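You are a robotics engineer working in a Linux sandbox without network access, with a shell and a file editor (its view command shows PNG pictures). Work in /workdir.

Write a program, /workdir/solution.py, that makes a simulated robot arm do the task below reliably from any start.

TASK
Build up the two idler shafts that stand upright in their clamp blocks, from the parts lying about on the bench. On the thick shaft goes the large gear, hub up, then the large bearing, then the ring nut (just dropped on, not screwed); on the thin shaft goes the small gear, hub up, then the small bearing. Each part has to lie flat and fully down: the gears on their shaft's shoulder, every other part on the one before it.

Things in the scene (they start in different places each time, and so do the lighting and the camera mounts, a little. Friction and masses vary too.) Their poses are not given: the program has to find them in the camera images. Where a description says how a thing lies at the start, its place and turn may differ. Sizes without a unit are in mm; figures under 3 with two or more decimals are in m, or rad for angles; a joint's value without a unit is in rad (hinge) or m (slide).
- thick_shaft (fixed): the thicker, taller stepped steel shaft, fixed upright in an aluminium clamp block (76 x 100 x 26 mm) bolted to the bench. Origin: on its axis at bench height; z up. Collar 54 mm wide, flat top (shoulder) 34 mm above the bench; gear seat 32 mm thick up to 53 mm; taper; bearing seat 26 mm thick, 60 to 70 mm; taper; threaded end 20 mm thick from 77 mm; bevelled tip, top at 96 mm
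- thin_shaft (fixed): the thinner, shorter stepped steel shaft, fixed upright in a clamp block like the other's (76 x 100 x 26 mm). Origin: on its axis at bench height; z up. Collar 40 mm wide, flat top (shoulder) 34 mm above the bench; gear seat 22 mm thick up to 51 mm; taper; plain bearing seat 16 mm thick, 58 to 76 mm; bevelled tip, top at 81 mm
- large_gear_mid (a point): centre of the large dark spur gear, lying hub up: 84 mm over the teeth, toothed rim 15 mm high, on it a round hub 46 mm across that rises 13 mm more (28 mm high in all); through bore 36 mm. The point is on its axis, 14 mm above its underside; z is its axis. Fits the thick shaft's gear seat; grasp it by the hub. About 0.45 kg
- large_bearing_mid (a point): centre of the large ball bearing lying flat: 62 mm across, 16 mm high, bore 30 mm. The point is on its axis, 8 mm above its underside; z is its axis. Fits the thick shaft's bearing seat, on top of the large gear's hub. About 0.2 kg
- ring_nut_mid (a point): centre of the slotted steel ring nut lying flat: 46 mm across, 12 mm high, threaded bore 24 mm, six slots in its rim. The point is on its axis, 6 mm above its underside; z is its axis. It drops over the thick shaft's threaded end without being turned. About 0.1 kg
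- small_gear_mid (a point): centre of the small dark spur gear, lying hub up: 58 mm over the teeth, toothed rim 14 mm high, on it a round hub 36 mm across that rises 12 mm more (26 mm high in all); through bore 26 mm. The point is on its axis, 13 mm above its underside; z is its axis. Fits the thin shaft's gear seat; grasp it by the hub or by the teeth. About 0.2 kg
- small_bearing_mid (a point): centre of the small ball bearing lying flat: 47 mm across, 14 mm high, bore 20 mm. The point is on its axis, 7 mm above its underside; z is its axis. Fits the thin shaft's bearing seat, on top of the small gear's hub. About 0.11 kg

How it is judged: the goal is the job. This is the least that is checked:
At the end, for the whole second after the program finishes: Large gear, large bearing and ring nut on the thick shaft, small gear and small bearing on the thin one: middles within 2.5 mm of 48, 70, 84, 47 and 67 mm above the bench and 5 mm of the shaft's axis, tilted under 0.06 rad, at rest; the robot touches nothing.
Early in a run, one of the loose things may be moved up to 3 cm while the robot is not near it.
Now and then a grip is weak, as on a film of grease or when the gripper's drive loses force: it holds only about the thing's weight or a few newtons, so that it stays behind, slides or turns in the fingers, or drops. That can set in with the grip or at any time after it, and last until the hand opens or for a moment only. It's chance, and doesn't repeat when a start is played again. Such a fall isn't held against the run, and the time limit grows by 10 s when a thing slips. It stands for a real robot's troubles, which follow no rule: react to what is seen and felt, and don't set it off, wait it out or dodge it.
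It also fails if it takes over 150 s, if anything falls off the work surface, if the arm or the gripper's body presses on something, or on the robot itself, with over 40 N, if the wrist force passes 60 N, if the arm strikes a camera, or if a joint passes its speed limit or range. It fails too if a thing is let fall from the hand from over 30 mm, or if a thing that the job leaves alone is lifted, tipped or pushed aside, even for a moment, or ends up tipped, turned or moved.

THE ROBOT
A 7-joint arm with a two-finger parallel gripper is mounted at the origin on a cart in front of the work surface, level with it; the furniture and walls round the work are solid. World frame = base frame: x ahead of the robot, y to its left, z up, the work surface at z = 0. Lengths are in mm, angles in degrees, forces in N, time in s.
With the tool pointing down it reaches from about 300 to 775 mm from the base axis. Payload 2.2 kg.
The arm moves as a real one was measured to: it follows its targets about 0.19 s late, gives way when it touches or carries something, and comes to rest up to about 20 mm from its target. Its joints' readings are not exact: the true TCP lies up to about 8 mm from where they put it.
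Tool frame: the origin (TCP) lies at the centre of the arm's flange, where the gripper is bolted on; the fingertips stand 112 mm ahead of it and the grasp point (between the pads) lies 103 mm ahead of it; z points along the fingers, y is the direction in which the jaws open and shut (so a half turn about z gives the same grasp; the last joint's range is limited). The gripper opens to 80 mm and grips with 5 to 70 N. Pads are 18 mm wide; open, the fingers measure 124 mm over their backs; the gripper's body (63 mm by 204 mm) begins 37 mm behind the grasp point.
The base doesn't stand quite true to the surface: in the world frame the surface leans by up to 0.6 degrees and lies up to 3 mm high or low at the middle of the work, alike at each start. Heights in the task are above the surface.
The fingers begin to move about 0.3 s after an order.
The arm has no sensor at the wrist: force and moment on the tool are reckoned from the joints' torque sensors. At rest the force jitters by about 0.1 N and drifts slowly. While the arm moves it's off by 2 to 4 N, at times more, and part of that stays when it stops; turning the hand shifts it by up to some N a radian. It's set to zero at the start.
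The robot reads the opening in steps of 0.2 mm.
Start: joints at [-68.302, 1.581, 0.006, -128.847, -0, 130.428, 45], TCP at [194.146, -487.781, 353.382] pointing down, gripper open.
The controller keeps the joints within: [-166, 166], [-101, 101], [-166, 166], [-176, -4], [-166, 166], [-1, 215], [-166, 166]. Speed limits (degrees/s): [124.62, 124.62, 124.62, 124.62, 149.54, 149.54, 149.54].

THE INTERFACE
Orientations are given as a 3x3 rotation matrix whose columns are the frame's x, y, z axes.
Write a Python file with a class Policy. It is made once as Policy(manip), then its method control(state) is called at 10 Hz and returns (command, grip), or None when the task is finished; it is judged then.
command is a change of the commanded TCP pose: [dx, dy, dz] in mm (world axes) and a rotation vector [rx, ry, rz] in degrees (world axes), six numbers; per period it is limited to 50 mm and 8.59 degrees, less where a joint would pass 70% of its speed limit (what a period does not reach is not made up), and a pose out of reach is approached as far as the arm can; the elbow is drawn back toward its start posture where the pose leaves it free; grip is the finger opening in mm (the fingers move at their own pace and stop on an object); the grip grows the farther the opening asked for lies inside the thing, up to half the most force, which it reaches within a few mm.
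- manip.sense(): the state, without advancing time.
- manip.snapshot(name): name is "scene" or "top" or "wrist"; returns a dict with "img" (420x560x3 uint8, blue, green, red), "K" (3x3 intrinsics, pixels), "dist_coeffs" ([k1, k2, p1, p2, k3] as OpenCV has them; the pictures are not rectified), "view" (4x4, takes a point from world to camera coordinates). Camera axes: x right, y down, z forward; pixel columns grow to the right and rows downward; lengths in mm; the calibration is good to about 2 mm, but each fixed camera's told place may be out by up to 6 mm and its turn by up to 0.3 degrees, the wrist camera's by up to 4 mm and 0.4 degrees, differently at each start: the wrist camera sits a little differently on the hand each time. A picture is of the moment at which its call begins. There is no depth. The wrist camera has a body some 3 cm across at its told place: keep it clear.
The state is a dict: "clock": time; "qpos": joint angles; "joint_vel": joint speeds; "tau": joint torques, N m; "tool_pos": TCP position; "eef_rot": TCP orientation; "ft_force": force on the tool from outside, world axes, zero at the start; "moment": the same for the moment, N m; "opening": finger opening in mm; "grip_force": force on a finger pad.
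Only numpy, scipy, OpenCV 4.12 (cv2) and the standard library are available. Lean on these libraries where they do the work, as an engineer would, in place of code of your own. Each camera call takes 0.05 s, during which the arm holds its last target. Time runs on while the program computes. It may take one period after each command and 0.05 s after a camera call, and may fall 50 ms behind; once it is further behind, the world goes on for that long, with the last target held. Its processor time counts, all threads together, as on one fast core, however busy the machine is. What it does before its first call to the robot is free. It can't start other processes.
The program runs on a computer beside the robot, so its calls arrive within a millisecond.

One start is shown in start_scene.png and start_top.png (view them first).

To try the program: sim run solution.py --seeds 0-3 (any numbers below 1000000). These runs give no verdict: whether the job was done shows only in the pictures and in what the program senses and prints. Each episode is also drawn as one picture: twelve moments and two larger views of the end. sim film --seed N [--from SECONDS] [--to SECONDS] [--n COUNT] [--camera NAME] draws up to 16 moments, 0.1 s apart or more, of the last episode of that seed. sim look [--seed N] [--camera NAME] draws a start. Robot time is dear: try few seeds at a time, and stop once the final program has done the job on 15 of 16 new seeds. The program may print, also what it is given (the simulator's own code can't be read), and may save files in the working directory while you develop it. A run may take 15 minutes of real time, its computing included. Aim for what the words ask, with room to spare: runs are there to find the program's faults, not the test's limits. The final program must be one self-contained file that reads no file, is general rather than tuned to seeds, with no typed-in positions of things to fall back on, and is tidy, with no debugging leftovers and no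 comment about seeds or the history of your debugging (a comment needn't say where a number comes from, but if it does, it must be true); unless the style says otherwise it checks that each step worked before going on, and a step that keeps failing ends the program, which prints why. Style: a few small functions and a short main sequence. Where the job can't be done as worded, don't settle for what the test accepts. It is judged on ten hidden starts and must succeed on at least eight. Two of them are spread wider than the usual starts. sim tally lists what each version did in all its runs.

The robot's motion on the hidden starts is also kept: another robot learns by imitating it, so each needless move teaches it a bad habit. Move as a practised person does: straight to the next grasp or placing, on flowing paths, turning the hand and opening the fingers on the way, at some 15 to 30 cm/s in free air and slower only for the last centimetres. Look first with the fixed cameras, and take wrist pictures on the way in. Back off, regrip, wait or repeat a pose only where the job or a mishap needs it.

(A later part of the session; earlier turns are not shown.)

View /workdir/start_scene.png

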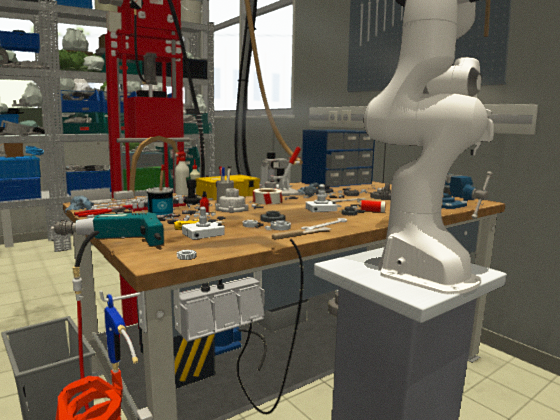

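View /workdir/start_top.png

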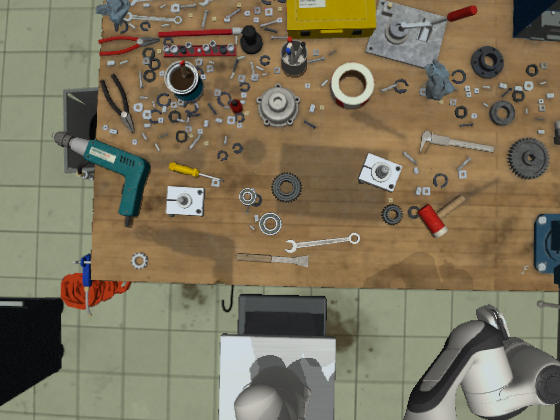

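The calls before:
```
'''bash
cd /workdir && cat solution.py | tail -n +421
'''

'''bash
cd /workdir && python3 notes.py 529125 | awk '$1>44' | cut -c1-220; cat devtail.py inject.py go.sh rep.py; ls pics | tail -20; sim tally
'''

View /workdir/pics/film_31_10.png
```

```text
            room = sample(room, ((spots - PLAN[0, 0]) / CELL)[..., ::-1])
            worth += weight * (np.minimum(room.min(1), 14) - 30 * (room < 1).mean(1))
        return yaws[worth.argmax()]


# ---------------------------------------------------------------- the arm

TIPS = 112.0      # from the flange to the fingertips
CRUISE = 135.0    # fingertip height at which a carried part clears the shafts
LINKS = [frame([a, 0, 0], [np.radians(twist), 0, 0]) @ frame([0, 0, d]) for a, d, twist in
         [(0, 333, 0), (0, 0, -90), (0, 316, 90), (82.5, 0, 90), (-82.5, 384, -90), (0, 0, 90), (88, 107, 90)]]
JOINT_STEP = np.radians([7, 7, 7, 7, 8.5, 8.5, 8.5])   # per period, safely under what the controller would cut short
# This arm's calibration, fitted to wrist pictures taken all over the bench.
BASE = frame([0, 0, 3.9], [0.0042, -0.001, 0])
JOINT_OFFSETS = np.radians([0, 0.4, 0.24, -0.39, 1.13, 0.64, 0.79])
# How it gives way, rounded from a fit to its motion.
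FRICTION = np.array([0.8, 0.8, 0.5, 0.7, 0.45, 0.5, 0.5])   # N m
JOINT_STIFFNESS = np.array([41, 18, 60, 20, 21, 21, 10])     # N m/rad
TOOL_STIFFNESS = np.repeat([420, 14], 3)                     # N/m, N m/rad


def closing_velocity(offset, limit, braking):
    stoppable = np.sqrt(2 * braking * np.linalg.norm(offset) + (0.1 * braking) ** 2) - 0.1 * braking + 15
    return capped(offset / 0.16, min(limit, stoppable))


class Arm:
    """Leads the fingertips along a smooth path, making up for the joints' friction and sag."""

    def __init__(self, manip):
        self.manip = manip
        self.sense()
        self.sent, self.sent_at = self.tool.copy(), self.clock
        self.path, self.velocity = self.tips, np.zeros(3)
        self.yaw, self.yaw_rate = azimuth(self.tool[:2, 0]), 0.0
        self.lean, self.lean_goal = np.zeros(3), np.zeros(3)   # rotation vectors, from pointing down
        self.sag, self.push = np.zeros(6), np.zeros(7)
        self.grip, self.load = 80.0, 0.0
        self.held = None   # pose in the tool frame of the part in the fingers
        self.camera = self.calibrate_camera()

    def sense(self):
        self.state = state = self.manip.sense()
        self.clock, self.opening, self.force = state["clock"], state["opening"], state["ft_force"]
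        joints = [BASE]
        for link, angle in zip(LINKS, np.radians(state["qpos"]) + JOINT_OFFSETS):
            joints.append(joints[-1] @ link @ frame([0, 0, 0], [0, 0, angle]))
        self.joints = np.array(joints[1:])
        self.tool = joints[-1] @ frame([0, 0, 0], [0, 0, -np.pi / 4])
        self.tips = apply(self.tool, [0, 0, TIPS])

    def jacobian(self, point):
        axes = self.joints[:, :3, 2]
        return np.vstack([np.cross(axes, point - self.joints[:, :3, 3]).T, axes.T])

    def attitude(self):
        return frame([0, 0, 0], self.lean)[:3, :3] @ pointing_down(self.yaw)

    def advance(self, goal, yaw, speed, climb, dt, inverse):
        """Move the path on toward the goal, within limits of speed and acceleration."""
        offset = goal - self.path
        wanted = np.r_[closing_velocity(offset[:2], speed, 450), closing_velocity(offset[2:], climb, 500)]
        self.velocity = self.velocity + capped(capped(wanted, 290) - self.velocity, 900 * dt)
        self.velocity /= max(1, abs(inverse[:6, :3] @ self.velocity).max() / np.radians(50))
        yaw = np.clip(yaw, *azimuth(self.path) + YAW_RANGE + [-0.15, 0.5])
        swing = (azimuth(self.path + self.velocity * dt) - azimuth(self.path)) / dt
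        rate = np.clip((yaw - self.yaw) / 0.25, max(swing - 1.1, -1.1), min(swing + 1.1, 1.1))
        self.yaw_rate += np.clip(rate - self.yaw_rate, -4 * dt, 4 * dt)
        self.path, self.yaw = self.path + self.velocity * dt, self.yaw + self.yaw_rate * dt
        self.lean = self.lean + capped(self.lean_goal - self.lean, 0.5 * dt)

    def step(self, goal, yaw=None, speed=280.0, climb=250.0):
        """One control period on the way to `goal`."""
        self.sense()
        dt, self.sent_at = np.clip(self.clock - self.sent_at, 0.1, 0.15), self.clock
        jacobian, speeds = self.jacobian(self.tips), np.radians(self.state["joint_vel"])
        inverse = np.linalg.pinv(jacobian)
        error = np.r_[self.path - self.tips, rotvec(self.attitude() @ self.tool[:3, :3].T)]
        error -= 0.097 * jacobian @ speeds
        before = np.r_[self.velocity, 0, 0, self.yaw_rate]
        self.advance(goal, self.yaw if yaw is None else yaw, speed, climb, dt, inverse)
        twist = np.r_[self.velocity, 0, 0, self.yaw_rate]

        # Aim past the path by as much as the joints give under their friction and the load.
        swivel = speeds - inverse @ jacobian @ speeds
        heading = np.tanh((inverse @ (error + 0.07 * twist) + 0.32 * swivel) / 0.0018)
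        self.push += 0.46 * (FRICTION * heading - self.push)
        flange = self.jacobian(self.tool[:3, 3]) / np.repeat([1000, 1], 3)[:, None]
        stiffness = np.diag(JOINT_STIFFNESS) + flange.T * TOOL_STIFFNESS @ flange
        give = jacobian @ np.linalg.solve(stiffness, self.push + self.load * flange[2])
        limit = np.repeat([1, 0.003], 3) * (2.5 if np.linalg.norm(self.velocity) < 80 else 1)
        self.sag += 0.13 * np.clip(error, -limit, limit)
        extra = give + self.sag + 0.5 * error + 0.028 * twist + 0.0113 * (twist - before) / dt

        rotation = frame([0, 0, 0], extra[3:])[:3, :3] @ self.attitude()
        shift = self.path + extra[:3] - TIPS * rotation[:, 2] - self.sent[:3, 3]
        command = np.r_[shift, rotvec(rotation @ self.sent[:3, :3].T)]
        joint_steps = np.linalg.pinv(self.jacobian(self.tool[:3, 3])) @ command
        command /= max(1, np.linalg.norm(command[:3]) / 49, np.linalg.norm(command[3:]) / 0.148, *abs(joint_steps) / JOINT_STEP)
        self.sent[:3, 3] += command[:3]
        self.sent[:3, :3] = frame([0, 0, 0], command[3:])[:3, :3] @ self.sent[:3, :3]
        yield np.r_[command[:3], np.degrees(command[3:])], self.grip
        self.sense()

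    def fly(self, goal, yaw, floor=0.0):
        """One period of a flight: up to cruising height, across, and down a funnel, not under `floor`."""
        away = sideways(goal - self.path) + 60 * (max(abs(yaw - self.yaw) - 0.1, 0) + sideways(self.lean_goal - self.lean))
        height = max(min(CRUISE, goal[2] + np.interp(away, [2, 6, 14, 100], [0, 30, 55, 160])), goal[2], floor)
        freedom = 1.0 if away < 35 else np.clip((self.path[2] - 85) / 40, 0, 1)
        climb = 250 if height > self.path[2] else min(250, 35 + 3.5 * max(self.path[2] - goal[2], 0))
        yield from self.step(np.r_[goal[:2], height], yaw if freedom else None, 280 * freedom, climb)

    def halt(self):
        self.path, self.velocity = self.tips.copy(), np.zeros(3)

    def within(self, seconds, trouble):
        """Lets a loop run for so long, and then gives up."""
        end = self.clock + seconds
        while self.clock < end:
            yield
        raise Mishap(trouble)

    def holding(self):
        return self.held is not None and self.opening > self.grip + 5

    def goal_for(self, point):
        """Where the fingertips must be for the held part's underside to be at `point`."""
        return point - self.attitude() @ (self.held[:3, 3] - [0, 0, TIPS])

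    def calibrate_camera(self):
        """The wrist camera's view of the tool frame, set right by the edges of the finger pads."""
        shot, told = self.manip.snapshot("wrist"), frame(self.state["tool_pos"])
        told[:3, :3] = self.state["eef_rot"]
        picture, pads = Picture(shot, shot["view"] @ told), frame([0, 0, 108.3])
        inner, outer = self.opening / 2, self.opening / 2 + 8.5
        edges = np.vstack([line((8, side * a, 0), (8, side * b, z), 15) for side in (1, -1)
                           for a, b, z in ((inner + 1, outer + 2, 0), (outer, outer, -14))])
        pose = search(picture, pads, edges, 5.25, 0.75, 5.25)
        pose, match = refine(picture, pose, edges, [2, 2, 2, 0.003, 0.003, 0.003])
        return picture.view @ pose @ np.linalg.inv(pads) if match > 0.5 else picture.view

    def wrist_picture(self):
        self.sense()
        picture = Picture(self.manip.snapshot("wrist"), self.camera @ np.linalg.inv(self.tool))
        finger = np.array([(x, self.opening / 2 + y, z) for x in (-11, 11)
                           for y, z in ((-1, 111), (16, 111), (24, 92), (45, 66), (-1, 66))])
        for side in (1, -1):
            picture.hide(apply(self.tool, finger * [1, side, 1]))
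        return picture

    def top_picture(self):
        self.sense()
        shot = self.manip.snapshot("top")
        picture = Picture(shot, shot["view"])
        spine = self.joints[[0, 2, 3, 4, 6], :3, 3]
        for a, b in zip(spine, spine[1:]):
            picture.hide(np.vstack([a + circle(90, 0, 12), b + circle(90, 0, 12)]))
        picture.hide(apply(self.tool, [(x, y, z) for x in (-45, 105) for y in (-115, 115) for z in (0, TIPS)]))
        return picture


# ---------------------------------------------------------------- looking on the way

def look_at_part(arm, bench, part, reach, leaning=False):
    picture = arm.wrist_picture()
    if leaning:
        pose, match = locate_leaning(picture, part, part.pose[:3, 3] * [1, 1, 0], reach)
    else:
        pose, match = locate(picture, part, part.pose, reach, [4, 4, 2, 0.04, 0.04, 0] if part.fallen else [4, 4, 0.6, 0, 0, 0])
    others = [other.pose for other in bench.parts if other is not part and other.pose is not None]
    found = match > MATCH[part.kind] and all(np.linalg.norm((pose - other)[:3, 3]) > 10 + 10 * (pose[2, 3] < 20) for other in others)
    if found:
        part.pose = pose
    return found


def look_at_shaft(picture, shaft):
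    stack = [(part, part.seat) for part in shaft.load]
    pose, match = locate(picture, shaft, shaft.pose, 4 if shaft.seen else 18, [3, 3, 0.25, 0, 0, 0.02], stack)
    if match > MATCH["shaft"]:
        shaft.pose, shaft.seen = pose, True


def look_in_hand(arm, picture, part):
    """Follow the part in the fingers and mask it in the picture. False if it isn't held straight."""
    expected = arm.tool @ arm.held
    pose, match = locate(picture, part, expected, 3, [2, 2, 1, 0.03, 0.03, 0])
    for radius, bottom, top in part.steps:
        picture.hide(apply(pose, np.vstack([circle(radius + 1.5, bottom - 1, 24), circle(radius + 1.5, top, 24)])))
    if match < 0.7 * MATCH[part.kind]:
        return False
    arm.held = np.linalg.inv(arm.tool) @ pose
    return sideways(arm.held[:3, 2]) < 0.1


def look_on_shaft(arm, part):
    """Whether the part is fully down on its shaft. If it hangs higher up, its pose says where."""
    shaft, picture, best = part.shaft, arm.wrist_picture(), MATCH[part.kind]
    part.pose = None
    for height in np.arange(part.seat, shaft.top, 6):
        pose, match = locate(picture, part, shaft.pose @ frame([0, 0, height]), 3, [2, 2, 2, 0, 0, 0], [(shaft, -height)])
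        offset = apply(np.linalg.inv(shaft.pose), pose[:3, 3])
        if match > best and sideways(offset) < part.bore - 6:
            part.pose, best = pose, match
            if abs(offset[2] - part.seat) < 3 and sideways(offset) < 3.2:
                shaft.load.append(part)
                look_at_shaft(picture, shaft)
                return True
    return False


def look_on_tip(arm, part):
    """Note the part's pose if it hangs askew on its shaft's tip."""
    tip = apply(part.shaft.pose, [0, 0, part.shaft.top])
    pose, match = locate_leaning(arm.wrist_picture(), part, tip - [0, 0, 12 + part.radius / 3], 10)
    if match > MATCH[part.kind] and sideways(pose[:3, 3] - tip) < part.bore and pose[2, 3] > part.seat + 3:
        part.pose = pose


# ---------------------------------------------------------------- the steps

def hand_turn(arm, bench, part):
    """The yaw for grasping a part. For one that leans, the hand leans too, a finger at each level side."""
    place, axis = part.pose[:3, 3], part.pose[:3, 2]
    if sideways(axis) < 0.08:
        arm.lean_goal = np.zeros(3)
        return bench.clear_yaw(place, part, arm.yaw)
    arm.lean_goal = capped(np.cross([0, 0, 1], axis), 0.4)
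    least = azimuth(place) + YAW_RANGE[0]
    return least + (azimuth(axis) - least) % np.pi


def reach_for(arm, bench, part):
    """Bring the open fingers down round the part."""
    planned, yaw = part.pose[:3, 3], hand_turn(arm, bench, part)
    arm.grip, seen, blind, looked, rest = part.jaw_gap, False, 0, 0.0, arm.force
    for _ in arm.within(12, "the hand didn't get to it"):
        goal = apply(part.pose, [0, 0, part.tips])
        away, above = sideways(goal - arm.tips), arm.tips[2] - goal[2]
        if seen and away < 4 and above < 4:
            return
        if above > 40:
            rest = arm.force
        elif arm.force[2] - rest[2] > 12:
            raise Mishap("the fingers met something on the way down")
        if away < 110 and above > 25 and arm.clock > looked + 0.2:
            looked, found = arm.clock, look_at_part(arm, bench, part, 6 if seen else 48, leaning=blind == 3)
            if found and not seen and (part.fallen or sideways(part.pose[:3, 3] - planned) > 18):
                bench.busy &= ~near(planned, part.radius + 6)
                yaw = hand_turn(arm, bench, part)
            seen = found or seen and not (part.fallen and above > 50)
            blind = 0 if seen else blind + (away < 20)
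            if blind > 3:
                part.pose = None
                raise Mishap("it isn't where it was expected")
        ready = seen and arm.opening > part.jaw_gap - 6
        yield from arm.fly(goal, yaw, 0 if ready else min(CRUISE, max(arm.path[2], goal[2] + 50 + 20 * blind)))


def grasp(arm, part):
    goal = apply(part.pose, [0, 0, part.tips])
    arm.grip = part.width - 12
    for _ in arm.within(1.2, "the fingers got no firm grip"):
        yield from arm.step(goal, climb=40)
        if arm.state["grip_force"] > 20:
            break
    if abs(arm.opening - part.width) > 4:
        raise Mishap("the fingers closed on something of another width")
    arm.held, arm.load, arm.lean_goal = np.linalg.inv(arm.tool) @ part.pose, part.weight, np.zeros(3)
    arm.held[1, 3] = 0   # the jaws centre it
    if part.home is None:
        part.home, part.yaw = part.pose, arm.yaw


def check_hold(arm, part):
    if not arm.holding():
        part.pose, part.fallen = frame(arm.tips * [1, 1, 0]), True
        raise Mishap("it slipped from the fingers")


def carry(arm, bench, part):
    """Bring the part in line just over its shaft's tip."""
    shaft, looked, doubts = part.shaft, arm.clock + 0.2, 0
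    yaw = bench.clear_yaw(shaft.pose[:3, 3], part, arm.yaw)
    play = min(part.bore - shaft.steps[-1][0], 4)
    for _ in arm.within(10, "it didn't come in line with the shaft"):
        check_hold(arm, part)
        tip = apply(shaft.pose, [0, 0, shaft.top])
        away = sideways(tip - apply(arm.tool, arm.held[:3, 3]))
        if shaft.seen and away < play and 0 < arm.path[2] - arm.goal_for(tip)[2] < 16:
            return
        if arm.clock > looked + (0.2 if (8 if shaft.seen else 0) < away < 120 or doubts else 0.5):
            looked, picture = arm.clock, arm.wrist_picture()
            doubts = 0 if look_in_hand(arm, picture, part) else doubts + 1
            if doubts > 1:
                check_hold(arm, part)
                yield from put_back(arm, part)
                raise Mishap("it turned in the fingers")
            if away < 120:
                look_at_shaft(picture, shaft)
        yield from arm.fly(arm.goal_for(tip + [0, 0, 5]), yaw, 0 if shaft.seen else CRUISE)


def lower(arm, part, base, seat):
    """Lower the part along the axis of `base`, yielding sideways. Gives how far above `seat` it stops."""
    rest, give, stalled = arm.force, np.zeros(3), 0
    left = np.inf
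    for _ in arm.within(6, "it didn't go down"):
        check_hold(arm, part)
        before, left = left, apply(np.linalg.inv(base) @ arm.tool, arm.held[:3, 3])[2] - seat
        force = arm.force - rest
        stalled = stalled + 1 if before - left < 0.5 and force[2] > (3 if left < 4 else 8) else 0
        if left < 0.7 or stalled > (left > 4) * 2 or force[2] > 25:
            return left
        give[:2] += 0.3 * (force[:2] - capped(force[:2], 3))
        to_go = arm.path[2] - arm.goal_for(apply(base, [0, 0, seat]))[2]
        yield from arm.step(arm.goal_for(apply(base, [0, 0, seat - 4]) + give), climb=np.clip(25 + 3 * to_go, 25, 70))


def thread_on(arm, part):
    shaft = part.shaft
    left = yield from lower(arm, part, shaft.pose, part.seat)
    if left > min(12, shaft.top - part.seat - 8):
        raise Mishap("it caught on the shaft")


def open_hand(arm, part, bench=None):
    """Let go. The wait for the fingers is used to look over the bench, if one is given."""
    arm.grip, arm.held, arm.load = part.jaw_gap, None, 0.0
    arm.halt()
    place = arm.path
    if bench:
        yield from arm.step(place)
        bench.update(arm.top_picture())
    for _ in arm.within(2, "the fingers didn't open"):
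        yield from arm.step(place)
        if arm.opening > part.width + 4:
            return


def rise(arm, height):
    """Straight up until the fingertips pass `height`."""
    goal = np.r_[arm.path[:2], max(height + 15, CRUISE)]
    for _ in arm.within(4, "the hand didn't rise"):
        if arm.tips[2] > height:
            return
        yield from arm.step(goal)


def put_back(arm, part):
    """Set a badly held part down where it lay, to be gripped afresh."""
    for _ in arm.within(8, "it couldn't be put back"):
        check_hold(arm, part)
        goal = arm.goal_for(part.home[:3, 3] + [0, 0, 20])
        if sideways(goal - arm.tips) < 4 and arm.tips[2] < goal[2] + 15:
            break
        yield from arm.fly(goal, part.yaw)
    yield from lower(arm, part, part.home, 0)
    part.pose = part.home
    yield from open_hand(arm, part)


def find_again(arm, bench, part):
    """Draw the arm aside until the top camera shows the lost part."""
    for turn in sorted([-0.8, 0.8], key=lambda turn: abs(azimuth(arm.path) + turn)):
        side = np.clip(azimuth(arm.path) + turn, -1.2, 1.2)
        goal, end = np.array([400 * np.cos(side), 400 * np.sin(side), CRUISE + 15]), arm.clock + 4
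        while arm.clock < end:
            last = part.pose
            for _ in range(3):
                yield from arm.fly(goal, arm.yaw)
            bench.update(arm.top_picture())
            part.pose = bench.find(part)
            if last is not None and part.pose is not None and sideways((part.pose - last)[:3, 3]) < 3:
                return
    raise Failure(f"the {part.name} is nowhere to be seen lying flat on the bench")


def recover(arm, bench, part):
    """Make ready for another try. True if the part has found its seat by itself."""
    if arm.holding():
        arm.halt()
        yield from rise(arm, CRUISE - 15)
        return False
    arm.grip, arm.held, arm.load, arm.lean_goal = part.jaw_gap, None, 0.0, np.zeros(3)
    if sideways(arm.tips - part.shaft.pose[:3, 3]) < 40:
        yield from open_hand(arm, part)
        yield from rise(arm, CRUISE - 15)
        if look_on_shaft(arm, part):
            return True
        part.fallen = True
        if part.pose is None:
            look_on_tip(arm, part)
    elif arm.tips[2] < part.tips + 20 and arm.velocity[2] <= 0:
        yield from open_hand(arm, part)
    return False


def mount(arm, bench, part):
    """Get one part on to its shaft, trying again after a mishap."""
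    for attempt in range(7):
        try:
            if attempt and (yield from recover(arm, bench, part)):
                return
            if arm.held is None:
                if part.pose is None:
                    yield from find_again(arm, bench, part)
                yield from reach_for(arm, bench, part)
                yield from grasp(arm, part)
                bench.busy &= ~near(part.pose[:2, 3], part.radius + 14)
            yield from carry(arm, bench, part)
            yield from thread_on(arm, part)
            yield from open_hand(arm, part, bench)
            yield from rise(arm, arm.tips[2] + 22)
            if look_on_shaft(arm, part):
                return
            raise Mishap("it doesn't show fully down on the shaft")
        except Mishap as mishap:
            print(f"{arm.clock:.1f} s, {part.name}: {mishap}")
    raise Failure(f"the {part.name} wouldn't go on in seven tries")


def best_order(parts, start):
    """The shortest way round that keeps each shaft's parts in their order."""
    def length(order):
        stops = [thing.pose[:3, 3] for part in order for thing in (part, part.shaft) if thing.pose is not None]
        return np.linalg.norm(np.diff([start, *stops], axis=0), axis=1).sum()

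    def stacks_up(order):
        return all(a.shaft is not b.shaft or a.seat < b.seat for a, b in combinations(order, 2))

    return min(filter(stacks_up, permutations(parts)), key=length)


def build(manip):
    arm = Arm(manip)
    shafts, parts = make_things()
    bench = Bench(arm.top_picture(), shafts, parts)
    for part in best_order(parts, arm.tips):
        yield from mount(arm, bench, part)
    yield from rise(arm, CRUISE - 5)


class Policy:
    def __init__(self, manip):
        self.job = build(manip)

    def control(self, state):
        try:
            return next(self.job, None)
        except (Failure, Mishap) as reason:
            print("Stopped:", reason)
            return None
```

```text
44.22 look_in_hand large bearing [ -1.4  -0.2 116.6] tilt 1.2 0.89
44.22 look_at_shaft thick shaft [629.5  97.2  -0.2]  0.75
44.47 look_in_hand large bearing [ -1.7  -0.2 118.9] tilt 0.4 0.75
44.47 look_at_shaft thick shaft [629.8  96.9  -0.2]  0.79
44.67 > lower
45.47 lowered 0.05 [ 0.7 -0.5]
46.37 look_on_shaft large bearing [-0.7 -0.3 -0.1]  0.91
46.37 look_at_shaft thick shaft [629.9  96.7  -0.3]  0.63
46.37 > reach_for
46.62 look_at_part ring nut [625.9 -19.    0. ] tilt 0.0 0.69
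46.87 look_at_part ring nut [625.7 -18.9   0. ] tilt 0.0 0.65
47.12 look_at_part ring nut [625.6 -19.    0. ] tilt 0.0 0.62
47.37 look_at_part ring nut [626. -19.   0.] tilt 0.0 0.62
47.67 > grasp
48.27 grasped 45.17 [  1.1   0.  114.1] tipz 2.2 yaw 44
48.27 > carry
48.82 look_in_hand ring nut [  1.4  -0.3 114.6] tilt 0.4 0.61
48.82 look_at_shaft thick shaft [629.   97.4  -0.3]  1.00
49.07 look_in_hand ring nut [  1.   -0.1 115. ] tilt 0.3 0.63
49.07 look_at_shaft thick shaft [629.6  97.5  -0.3]  0.64
49.32 look_in_hand ring nut [  0.2  -1.1 115. ] tilt 0.3 0.06
49.32 look_at_shaft thick shaft [629.5  97.   -0.4]  0.76
49.52 > recover
50.17 look_on_shaft ring nut [ 2.3 -1.4  0. ]  0.25
50.17 look_on_shaft ring nut [-2.8 -1.2  5.5]  0.31
50.17 look_on_shaft ring nut [-1.  -0.9 11.8]  0.22
50.35 leaning [634.1 102.   93.6] [-30.9  19.9  -0.6] 0.55
50.35 > reach_for
50.40 look_at_part ring nut [634.1 102.   93.7] tilt 34.3 0.53
50.55 look_at_part ring nut [634.1 102.3  93.9] tilt 34.3 0.50
50.80 look_at_part ring nut [634.1 107.8  93.3] tilt 34.4 0.31
51.05 look_at_part ring nut [634.6 108.8  93.5] tilt 34.3 0.34
51.65 > grasp
52.85 > recover
53.90 look_on_shaft ring nut [ 2.9 -3.2 -0.4]  0.34
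53.90 look_on_shaft ring nut [ 2.4 -2.7  6. ]  0.27
53.90 look_on_shaft ring nut [ 0.1 -3.7 11.6]  0.30
54.14 leaning [635.3 101.9  86.7] [-25.2   2.3  -0.5] 0.45
54.14 > reach_for
54.19 look_at_part ring nut [635.  101.6  86.2] tilt 24.5 0.40
54.34 look_at_part ring nut [634.8 102.   86. ] tilt 24.5 0.41
54.59 look_at_part ring nut [633.2 103.8  86.1] tilt 24.6 0.24
54.84 look_at_part ring nut [631.  107.7  86.1] tilt 24.4 0.29
55.09 look_at_part ring nut [630.1 118.4  86.2] tilt 24.3 0.29
55.34 look_at_part ring nut [631.8 118.3  86.2] tilt 24.2 0.28
55.78 leaning [639.5  57.6  10.5] [ 26.  -16.4   0.5] 0.40
55.93 look_at_part ring nut [645.7  57.1  10.6] tilt 29.2 0.32
56.18 look_at_part ring nut [645.   78.5  10.4] tilt 30.3 0.23
56.43 look_at_part ring nut [620.5  81.9  10.8] tilt 28.8 0.23
56.68 look_at_part ring nut [625.   90.3  10.2] tilt 29.2 0.15
56.93 look_at_part ring nut [628.2  94.1  10.7] tilt 29.2 0.17
57.51 leaning [620.3  90.9  12.1] [-6.6 20.9 -0. ] 0.49
57.66 look_at_part ring nut [621.7  97.4  11.4] tilt 21.5 0.42
57.91 look_at_part ring nut [621.1  92.9  11.4] tilt 21.6 0.50
58.16 look_at_part ring nut [615.1  87.3  11.2] tilt 21.3 0.38
58.41 look_at_part ring nut [609.   86.5  11.5] tilt 21.5 0.38
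58.66 look_at_part ring nut [603.1  81.6  11.5] tilt 21.5 0.27
58.91 look_at_part ring nut [571.7  64.9  10.8] tilt 21.4 0.22
59.16 look_at_part ring nut [560.3  73.1  11.3] tilt 20.8 0.31
59.74 leaning [592.3  71.1  10.3] [ -9.4 -27.4  -0.2] 0.47
59.89 look_at_part ring nut [598.6  71.8   9.9] tilt 27.7 0.32
60.14 look_at_part ring nut [599.6  81.   10.1] tilt 27.9 0.32
60.39 look_at_part ring nut [607.9  96.4  10.2] tilt 27.6 0.31
60.64 look_at_part ring nut [617.3 104.1  10.6] tilt 27.5 0.25
60.89 look_at_part ring nut [625.7 106.   10.2] tilt 27.9 0.41
61.14 look_at_part ring nut [631.2 107.1  10.4] tilt 27.7 0.35
61.39 look_at_part ring nut [628.   97.6  10.7] tilt 27.7 0.35
61.64 look_at_part ring nut [626.   91.9  10.2] tilt 27.5 0.42
61.89 look_at_part ring nut [619.8  94.4   9.9] tilt 27.3 0.39
62.14 look_at_part ring nut [614.6  97.1  10.1] tilt 27.2 0.32
62.39 look_at_part ring nut [602.9  94.5  10.1] tilt 26.9 0.21
62.64 look_at_part ring nut [614.9  92.3  10.2] tilt 26.9 0.31
63.18 leaning [613.2  94.6  -0.8] [-7.   8.7  0.2] 0.63
63.33 look_at_part ring nut [616.   95.8  -1.6] tilt 11.1 0.48
63.58 look_at_part ring nut [615.5  90.2  -2.1] tilt 11.1 0.38
63.83 look_at_part ring nut [614.4  84.6  -2. ] tilt 10.9 0.41
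64.08 look_at_part ring nut [608.1  78.5  -2.1] tilt 11.0 0.24
64.33 look_at_part ring nut [592.6  52.1  -1.7] tilt 10.9 0.18
64.58 look_at_part ring nut [579.8  40.9  -1.5] tilt 10.8 0.25
65.16 leaning [592.6  55.1  15.8] [-5.8 24.  -0.4] 0.36
65.16 > recover
65.81 look_on_shaft ring nut [ 3.3 -0.4  0.1]  0.25
65.81 look_on_shaft ring nut [-2.5 -4.3  6.7]  0.40
65.81 look_on_shaft ring nut [-2.3 -3.6 12. ]  0.18
65.81 > reach_for
65.86 look_at_part ring nut [632.9 100.8  85.2] tilt 0.4 0.39
66.11 look_at_part ring nut [632.9 101.6  85.5] tilt 0.6 0.36
66.36 look_at_part ring nut [636.7 105.5  87.2] tilt 1.8 0.46
67.06 > grasp
68.26 > recover
69.31 look_on_shaft ring nut [ 2.3 -2.7  0.1]  0.35
69.31 look_on_shaft ring nut [-2.3 -3.5  5.6]  0.21
69.31 look_on_shaft ring nut [ 0.1 -3.  11.8]  0.24
69.56 leaning [634.6 100.6  88.5] [-16.7  15.9  -0.6] 0.45
69.56 > reach_for
69.61 look_at_part ring nut [634.  102.6  88.7] tilt 22.4 0.30
69.76 look_at_part ring nut [634.2 102.7  88.8] tilt 22.3 0.25
70.01 look_at_part ring nut [633.9 102.8  88.7] tilt 22.3 0.29
70.53 leaning [628.2  93.1  18.8] [ 32.1 -21.6  -0.9] 0.47
70.53 > recover
70.67 look_on_shaft ring nut [-0.  -3.3  0.1]  0.41
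70.67 look_on_shaft ring nut [ 1.6 -2.7  6.3]  0.28
70.67 look_on_shaft ring nut [-2.7 -3.8 12.2]  0.23
70.67 > reach_for
70.72 look_at_part ring nut [640.  100.4  77.8] tilt 0.2 0.35
70.97 look_at_part ring nut [639.8  99.8  77.9] tilt 0.3 0.35
71.22 look_at_part ring nut [628.3 100.1  78.3] tilt 0.6 0.41
71.47 look_at_part ring nut [627.2  99.7  78.6] tilt 0.7 0.33
71.78 > grasp
73.08 > recover
74.22 look_on_shaft ring nut [ 1.5  1.2 -0.4]  0.30
74.22 look_on_shaft ring nut [ 1.  -2.8  5.4]  0.32
74.22 look_on_shaft ring nut [-3.2 -0.2 12.1]  0.25
74.58 leaning [633.4  99.   85. ] [-19.1  11.1   0.5] 0.46
74.58 > reach_for
74.62 look_at_part ring nut [633.2  99.   84.6] tilt 21.4 0.43
74.78 look_at_part ring nut [633.1  99.3  84.5] tilt 21.4 0.42
75.03 look_at_part ring nut [632.7  99.6  84.3] tilt 21.2 0.40
75.28 look_at_part ring nut [631.1 102.4  84.4] tilt 21.0 0.27
75.67 > grasp

import pickle as _pk, time as _tm, sys as _sys
_D=dict(obs=[],log=[],pics=[],notes=[]);_M=[None]
def note(*a):
    np.set_printoptions(precision=1,suppress=True,linewidth=200)
    _D['notes'].append('%.2f '%_M[0].sense()['clock']+' '.join('%.2f'%x if isinstance(x,float) else str(x) for x in a))
class _Rec:
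    def __init__(s,m): s.m=m
    def sense(s): return s.m.sense()
    def snapshot(s,n):
        st=s.m.sense();r=s.m.snapshot(n);_D['pics'].append((n,st,r))
        if n=='top' and 'id' not in _D: _D['id']=int(abs(r['view'][0,3]*1000)+abs(r['view'][1,3]*1000))
        return r
_loc=locate
def locate(picture,thing,pose,reach,spread,others=()):
    p,m=_loc(picture,thing,pose,reach,spread,others);who=_sys._getframe(1).f_code.co_name;a=_M[-1]
    if who in('locate_leaning','<listcomp>'): return p,m
    _D['obs'].append(dict(i=len(_D['pics'])-1,who=who,name=thing.name,prior=pose,pose=p,m=m,view=picture.view,free=cv2.resize(picture.free,None,fx=.25,fy=.25,interpolation=0),others=[(t.name,h) for t,h in others],reach=reach,spread=spread))
    rel=np.linalg.inv(a.tool)@p if who=='look_in_hand' else np.linalg.inv(thing.shaft.pose)@p@frame([0,0,-thing.seat]) if who=='look_on_shaft' else p
    note(who,thing.name,rel[:3,3],'tilt %.1f'%np.degrees(sideways(rel[:3,2])) if who in('look_in_hand','look_at_part') else '',float(m));return p,m
_ll=locate_leaning
def locate_leaning(*a):
    p,m=_ll(*a);note('leaning',p[:3,3],np.degrees(rotvec(p[:3,:3])),float(m));return p,m
def _wrap(name):
    f=globals()[name]
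    def g(*a,**k):
        note('>',name);r=yield from f(*a,**k)
        if name=='lower': note('lowered',float(r),(np.linalg.inv(a[2])@a[0].tool@a[0].held)[:2,3])
        if name=='grasp': note('grasped',a[0].opening,a[0].held[:3,3],'tipz %.1f'%a[0].tips[2],'yaw %.0f'%np.degrees(a[0].yaw))
        return r
    globals()[name]=g
for _n in 'reach_for grasp carry lower put_back find_again recover'.split(): _wrap(_n)
_P=Policy;_A=Arm.__init__
def _ai(s,m): _M.append(s);_A(s,m);_D['camera']=s.camera
Arm.__init__=_ai
class Policy(_P):
    def __init__(s,m): _M[0]=m;_P.__init__(s,_Rec(m))
    def control(s,st):
        try: r=_P.control(s,st)
        except Exception:
            import traceback;print(traceback.format_exc());r=None
        a=_M[1];_D['log'].append((st,a.path.copy(),a.yaw,a.sag.copy(),r))
        if r is None or st['clock']>145:
            _D['pics']=[(n,a,dict(b,img=cv2.imencode('.png',b['img'])[1] if len(_D['pics'])<130 else cv2.imencode('.jpg',b['img'])[1])) for n,a,b in _D['pics']] if len(_D['pics'])>85 else _D['pics']
            _pk.dump(_D,open('data/r%d.pkl'%_D['id'],'wb'));print('id',_D['id'],'t %.1f'%st['clock']);return None
        return r

_inj=dict(n={},until=-1);_carry=carry
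def carry(arm,bench,part):
    first=part.name not in _inj['n'];_inj['n'][part.name]=1
    rng=np.random.default_rng(_D['id']+len(_inj['n']));at=_AT(rng);done=not first or len(_inj['n'])<_FIRST
    for c in _carry(arm,bench,part):
        if not done and sideways(arm.tips-part.shaft.pose[:3,3])<at and arm.tips[2]>60: done=True;_inj['until']=arm.clock+.15;_inj['w']=part.width;print('inject',part.name,'%.1f'%arm.clock,'at %.0f'%at)
        yield c
_Q=Policy
class Policy(_Q):
    def control(s,st):
        r=_Q.control(s,st)
        return (r[0],_inj['w']+2) if r and st['clock']<=_inj['until'] else r
_AT=lambda rng:rng.uniform(5,130)
_FIRST=1
cat solution.py devtail.py > dev.py; sim run dev.py --seeds $1 | grep -v -e 'printed:' | sed 's/(forces smoothed.*limit)//'
import pickle,sys,glob
from solution import *
import solution
np.set_printoptions(precision=1,suppress=True,linewidth=200)
S,P=make_things();TH={t.name:t for t in S+P}
def load(f): return pickle.load(open(f'data/r{f}.pkl','rb'))
def pic_of(D,o):
    n,st,shot=D['pics'][o['i']];img=shot['img'] if shot['img'].ndim==3 else cv2.imdecode(shot['img'],1)
    p=Picture(dict(shot,img=img),o['view']);p.img=img;p.free=cv2.resize(o['free'],(560,420),interpolation=0);return p
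def draw(p,th,pose,others=()):
    im=cv2.convertScaleAbs(p.img,alpha=1.3);e=outline(th,apply(np.linalg.inv(pose),p.eye),others);w=apply(pose,e[:,:3]);ok=p.shows(w)
    for u in p.project(w)[ok]: cv2.circle(im,tuple(int(v*16) for v in u),14,(0,0,255),-1,cv2.LINE_AA,4)
    cv2.putText(im,'%d/%d'%(ok.sum(),len(ok)),(5,20),0,.7,(0,255,0),2);return im
def sheet(ims,n=4,f='pics/a.png',s=.85):
    ims=ims+[0*ims[0]]*(-len(ims)%n);cv2.imwrite(f,cv2.resize(np.vstack([np.hstack(ims[i:i+n]) for i in range(0,len(ims),n)]),None,fx=s,fy=s,interpolation=cv2.INTER_AREA))
film_18_0.png
film_19_0.png
film_20_0.png
film_23_1.png
film_23_2.png
film_23_3.png
film_27_4.png
film_27_5.png
film_27_6.png
film_27_7.png
film_30_10.png
film_30_8.png
film_30_9.png
film_31_10.png
film_34_11.png
film_34_12.png
film_34_13.png
look_1.png
look_2.png
part_0_10.png
version 1, grab.py: 16 runs, on seeds 0-15; peak wrist force 0 N, highest fall 0 mm, largest shift of a thing to be left alone 0 mm
version 2, ex1.py: 1 runs, on seeds 0; peak wrist force 1 N, highest fall 0 mm, largest shift of a thing to be left alone 0 mm
version 3, dev.py: 1 runs, on seeds 0; peak wrist force 14 N, highest fall 0 mm, largest shift of a thing to be left alone 0 mm
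version 4, dev.py: 1 runs, on seeds 0; peak wrist force 2 N, highest fall 0 mm, largest shift of a thing to be left alone 0 mm
version 5, dev.py: 1 runs, on seeds 0; peak wrist force 8 N, highest fall 0 mm, largest shift of a thing to be left alone 0 mm
version 6, dev.py: 3 runs, on seeds 1-3; peak wrist force 14 N, highest fall 0 mm, largest shift of a thing to be left alone 0 mm
version 7, dev.py: 4 runs, on seeds 4-7; peak wrist force 11 N, highest fall 0 mm, largest shift of a thing to be left alone 0 mm
version 8, dev.py: 3 runs, on seeds 8-10; peak wrist force 14 N, highest fall 103 mm, largest shift of a thing to be left alone 6 mm
version 9, dev.py: 1 runs, on seeds 10; peak wrist force 15 N, highest fall 94 mm, largest shift of a thing to be left alone 4 mm
version 10, dev.py: 3 runs, on seeds 11-13; peak wrist force 10 N, highest fall 51 mm, largest shift of a thing to be left alone 0 mm
The program as it stands hasn't run.
```

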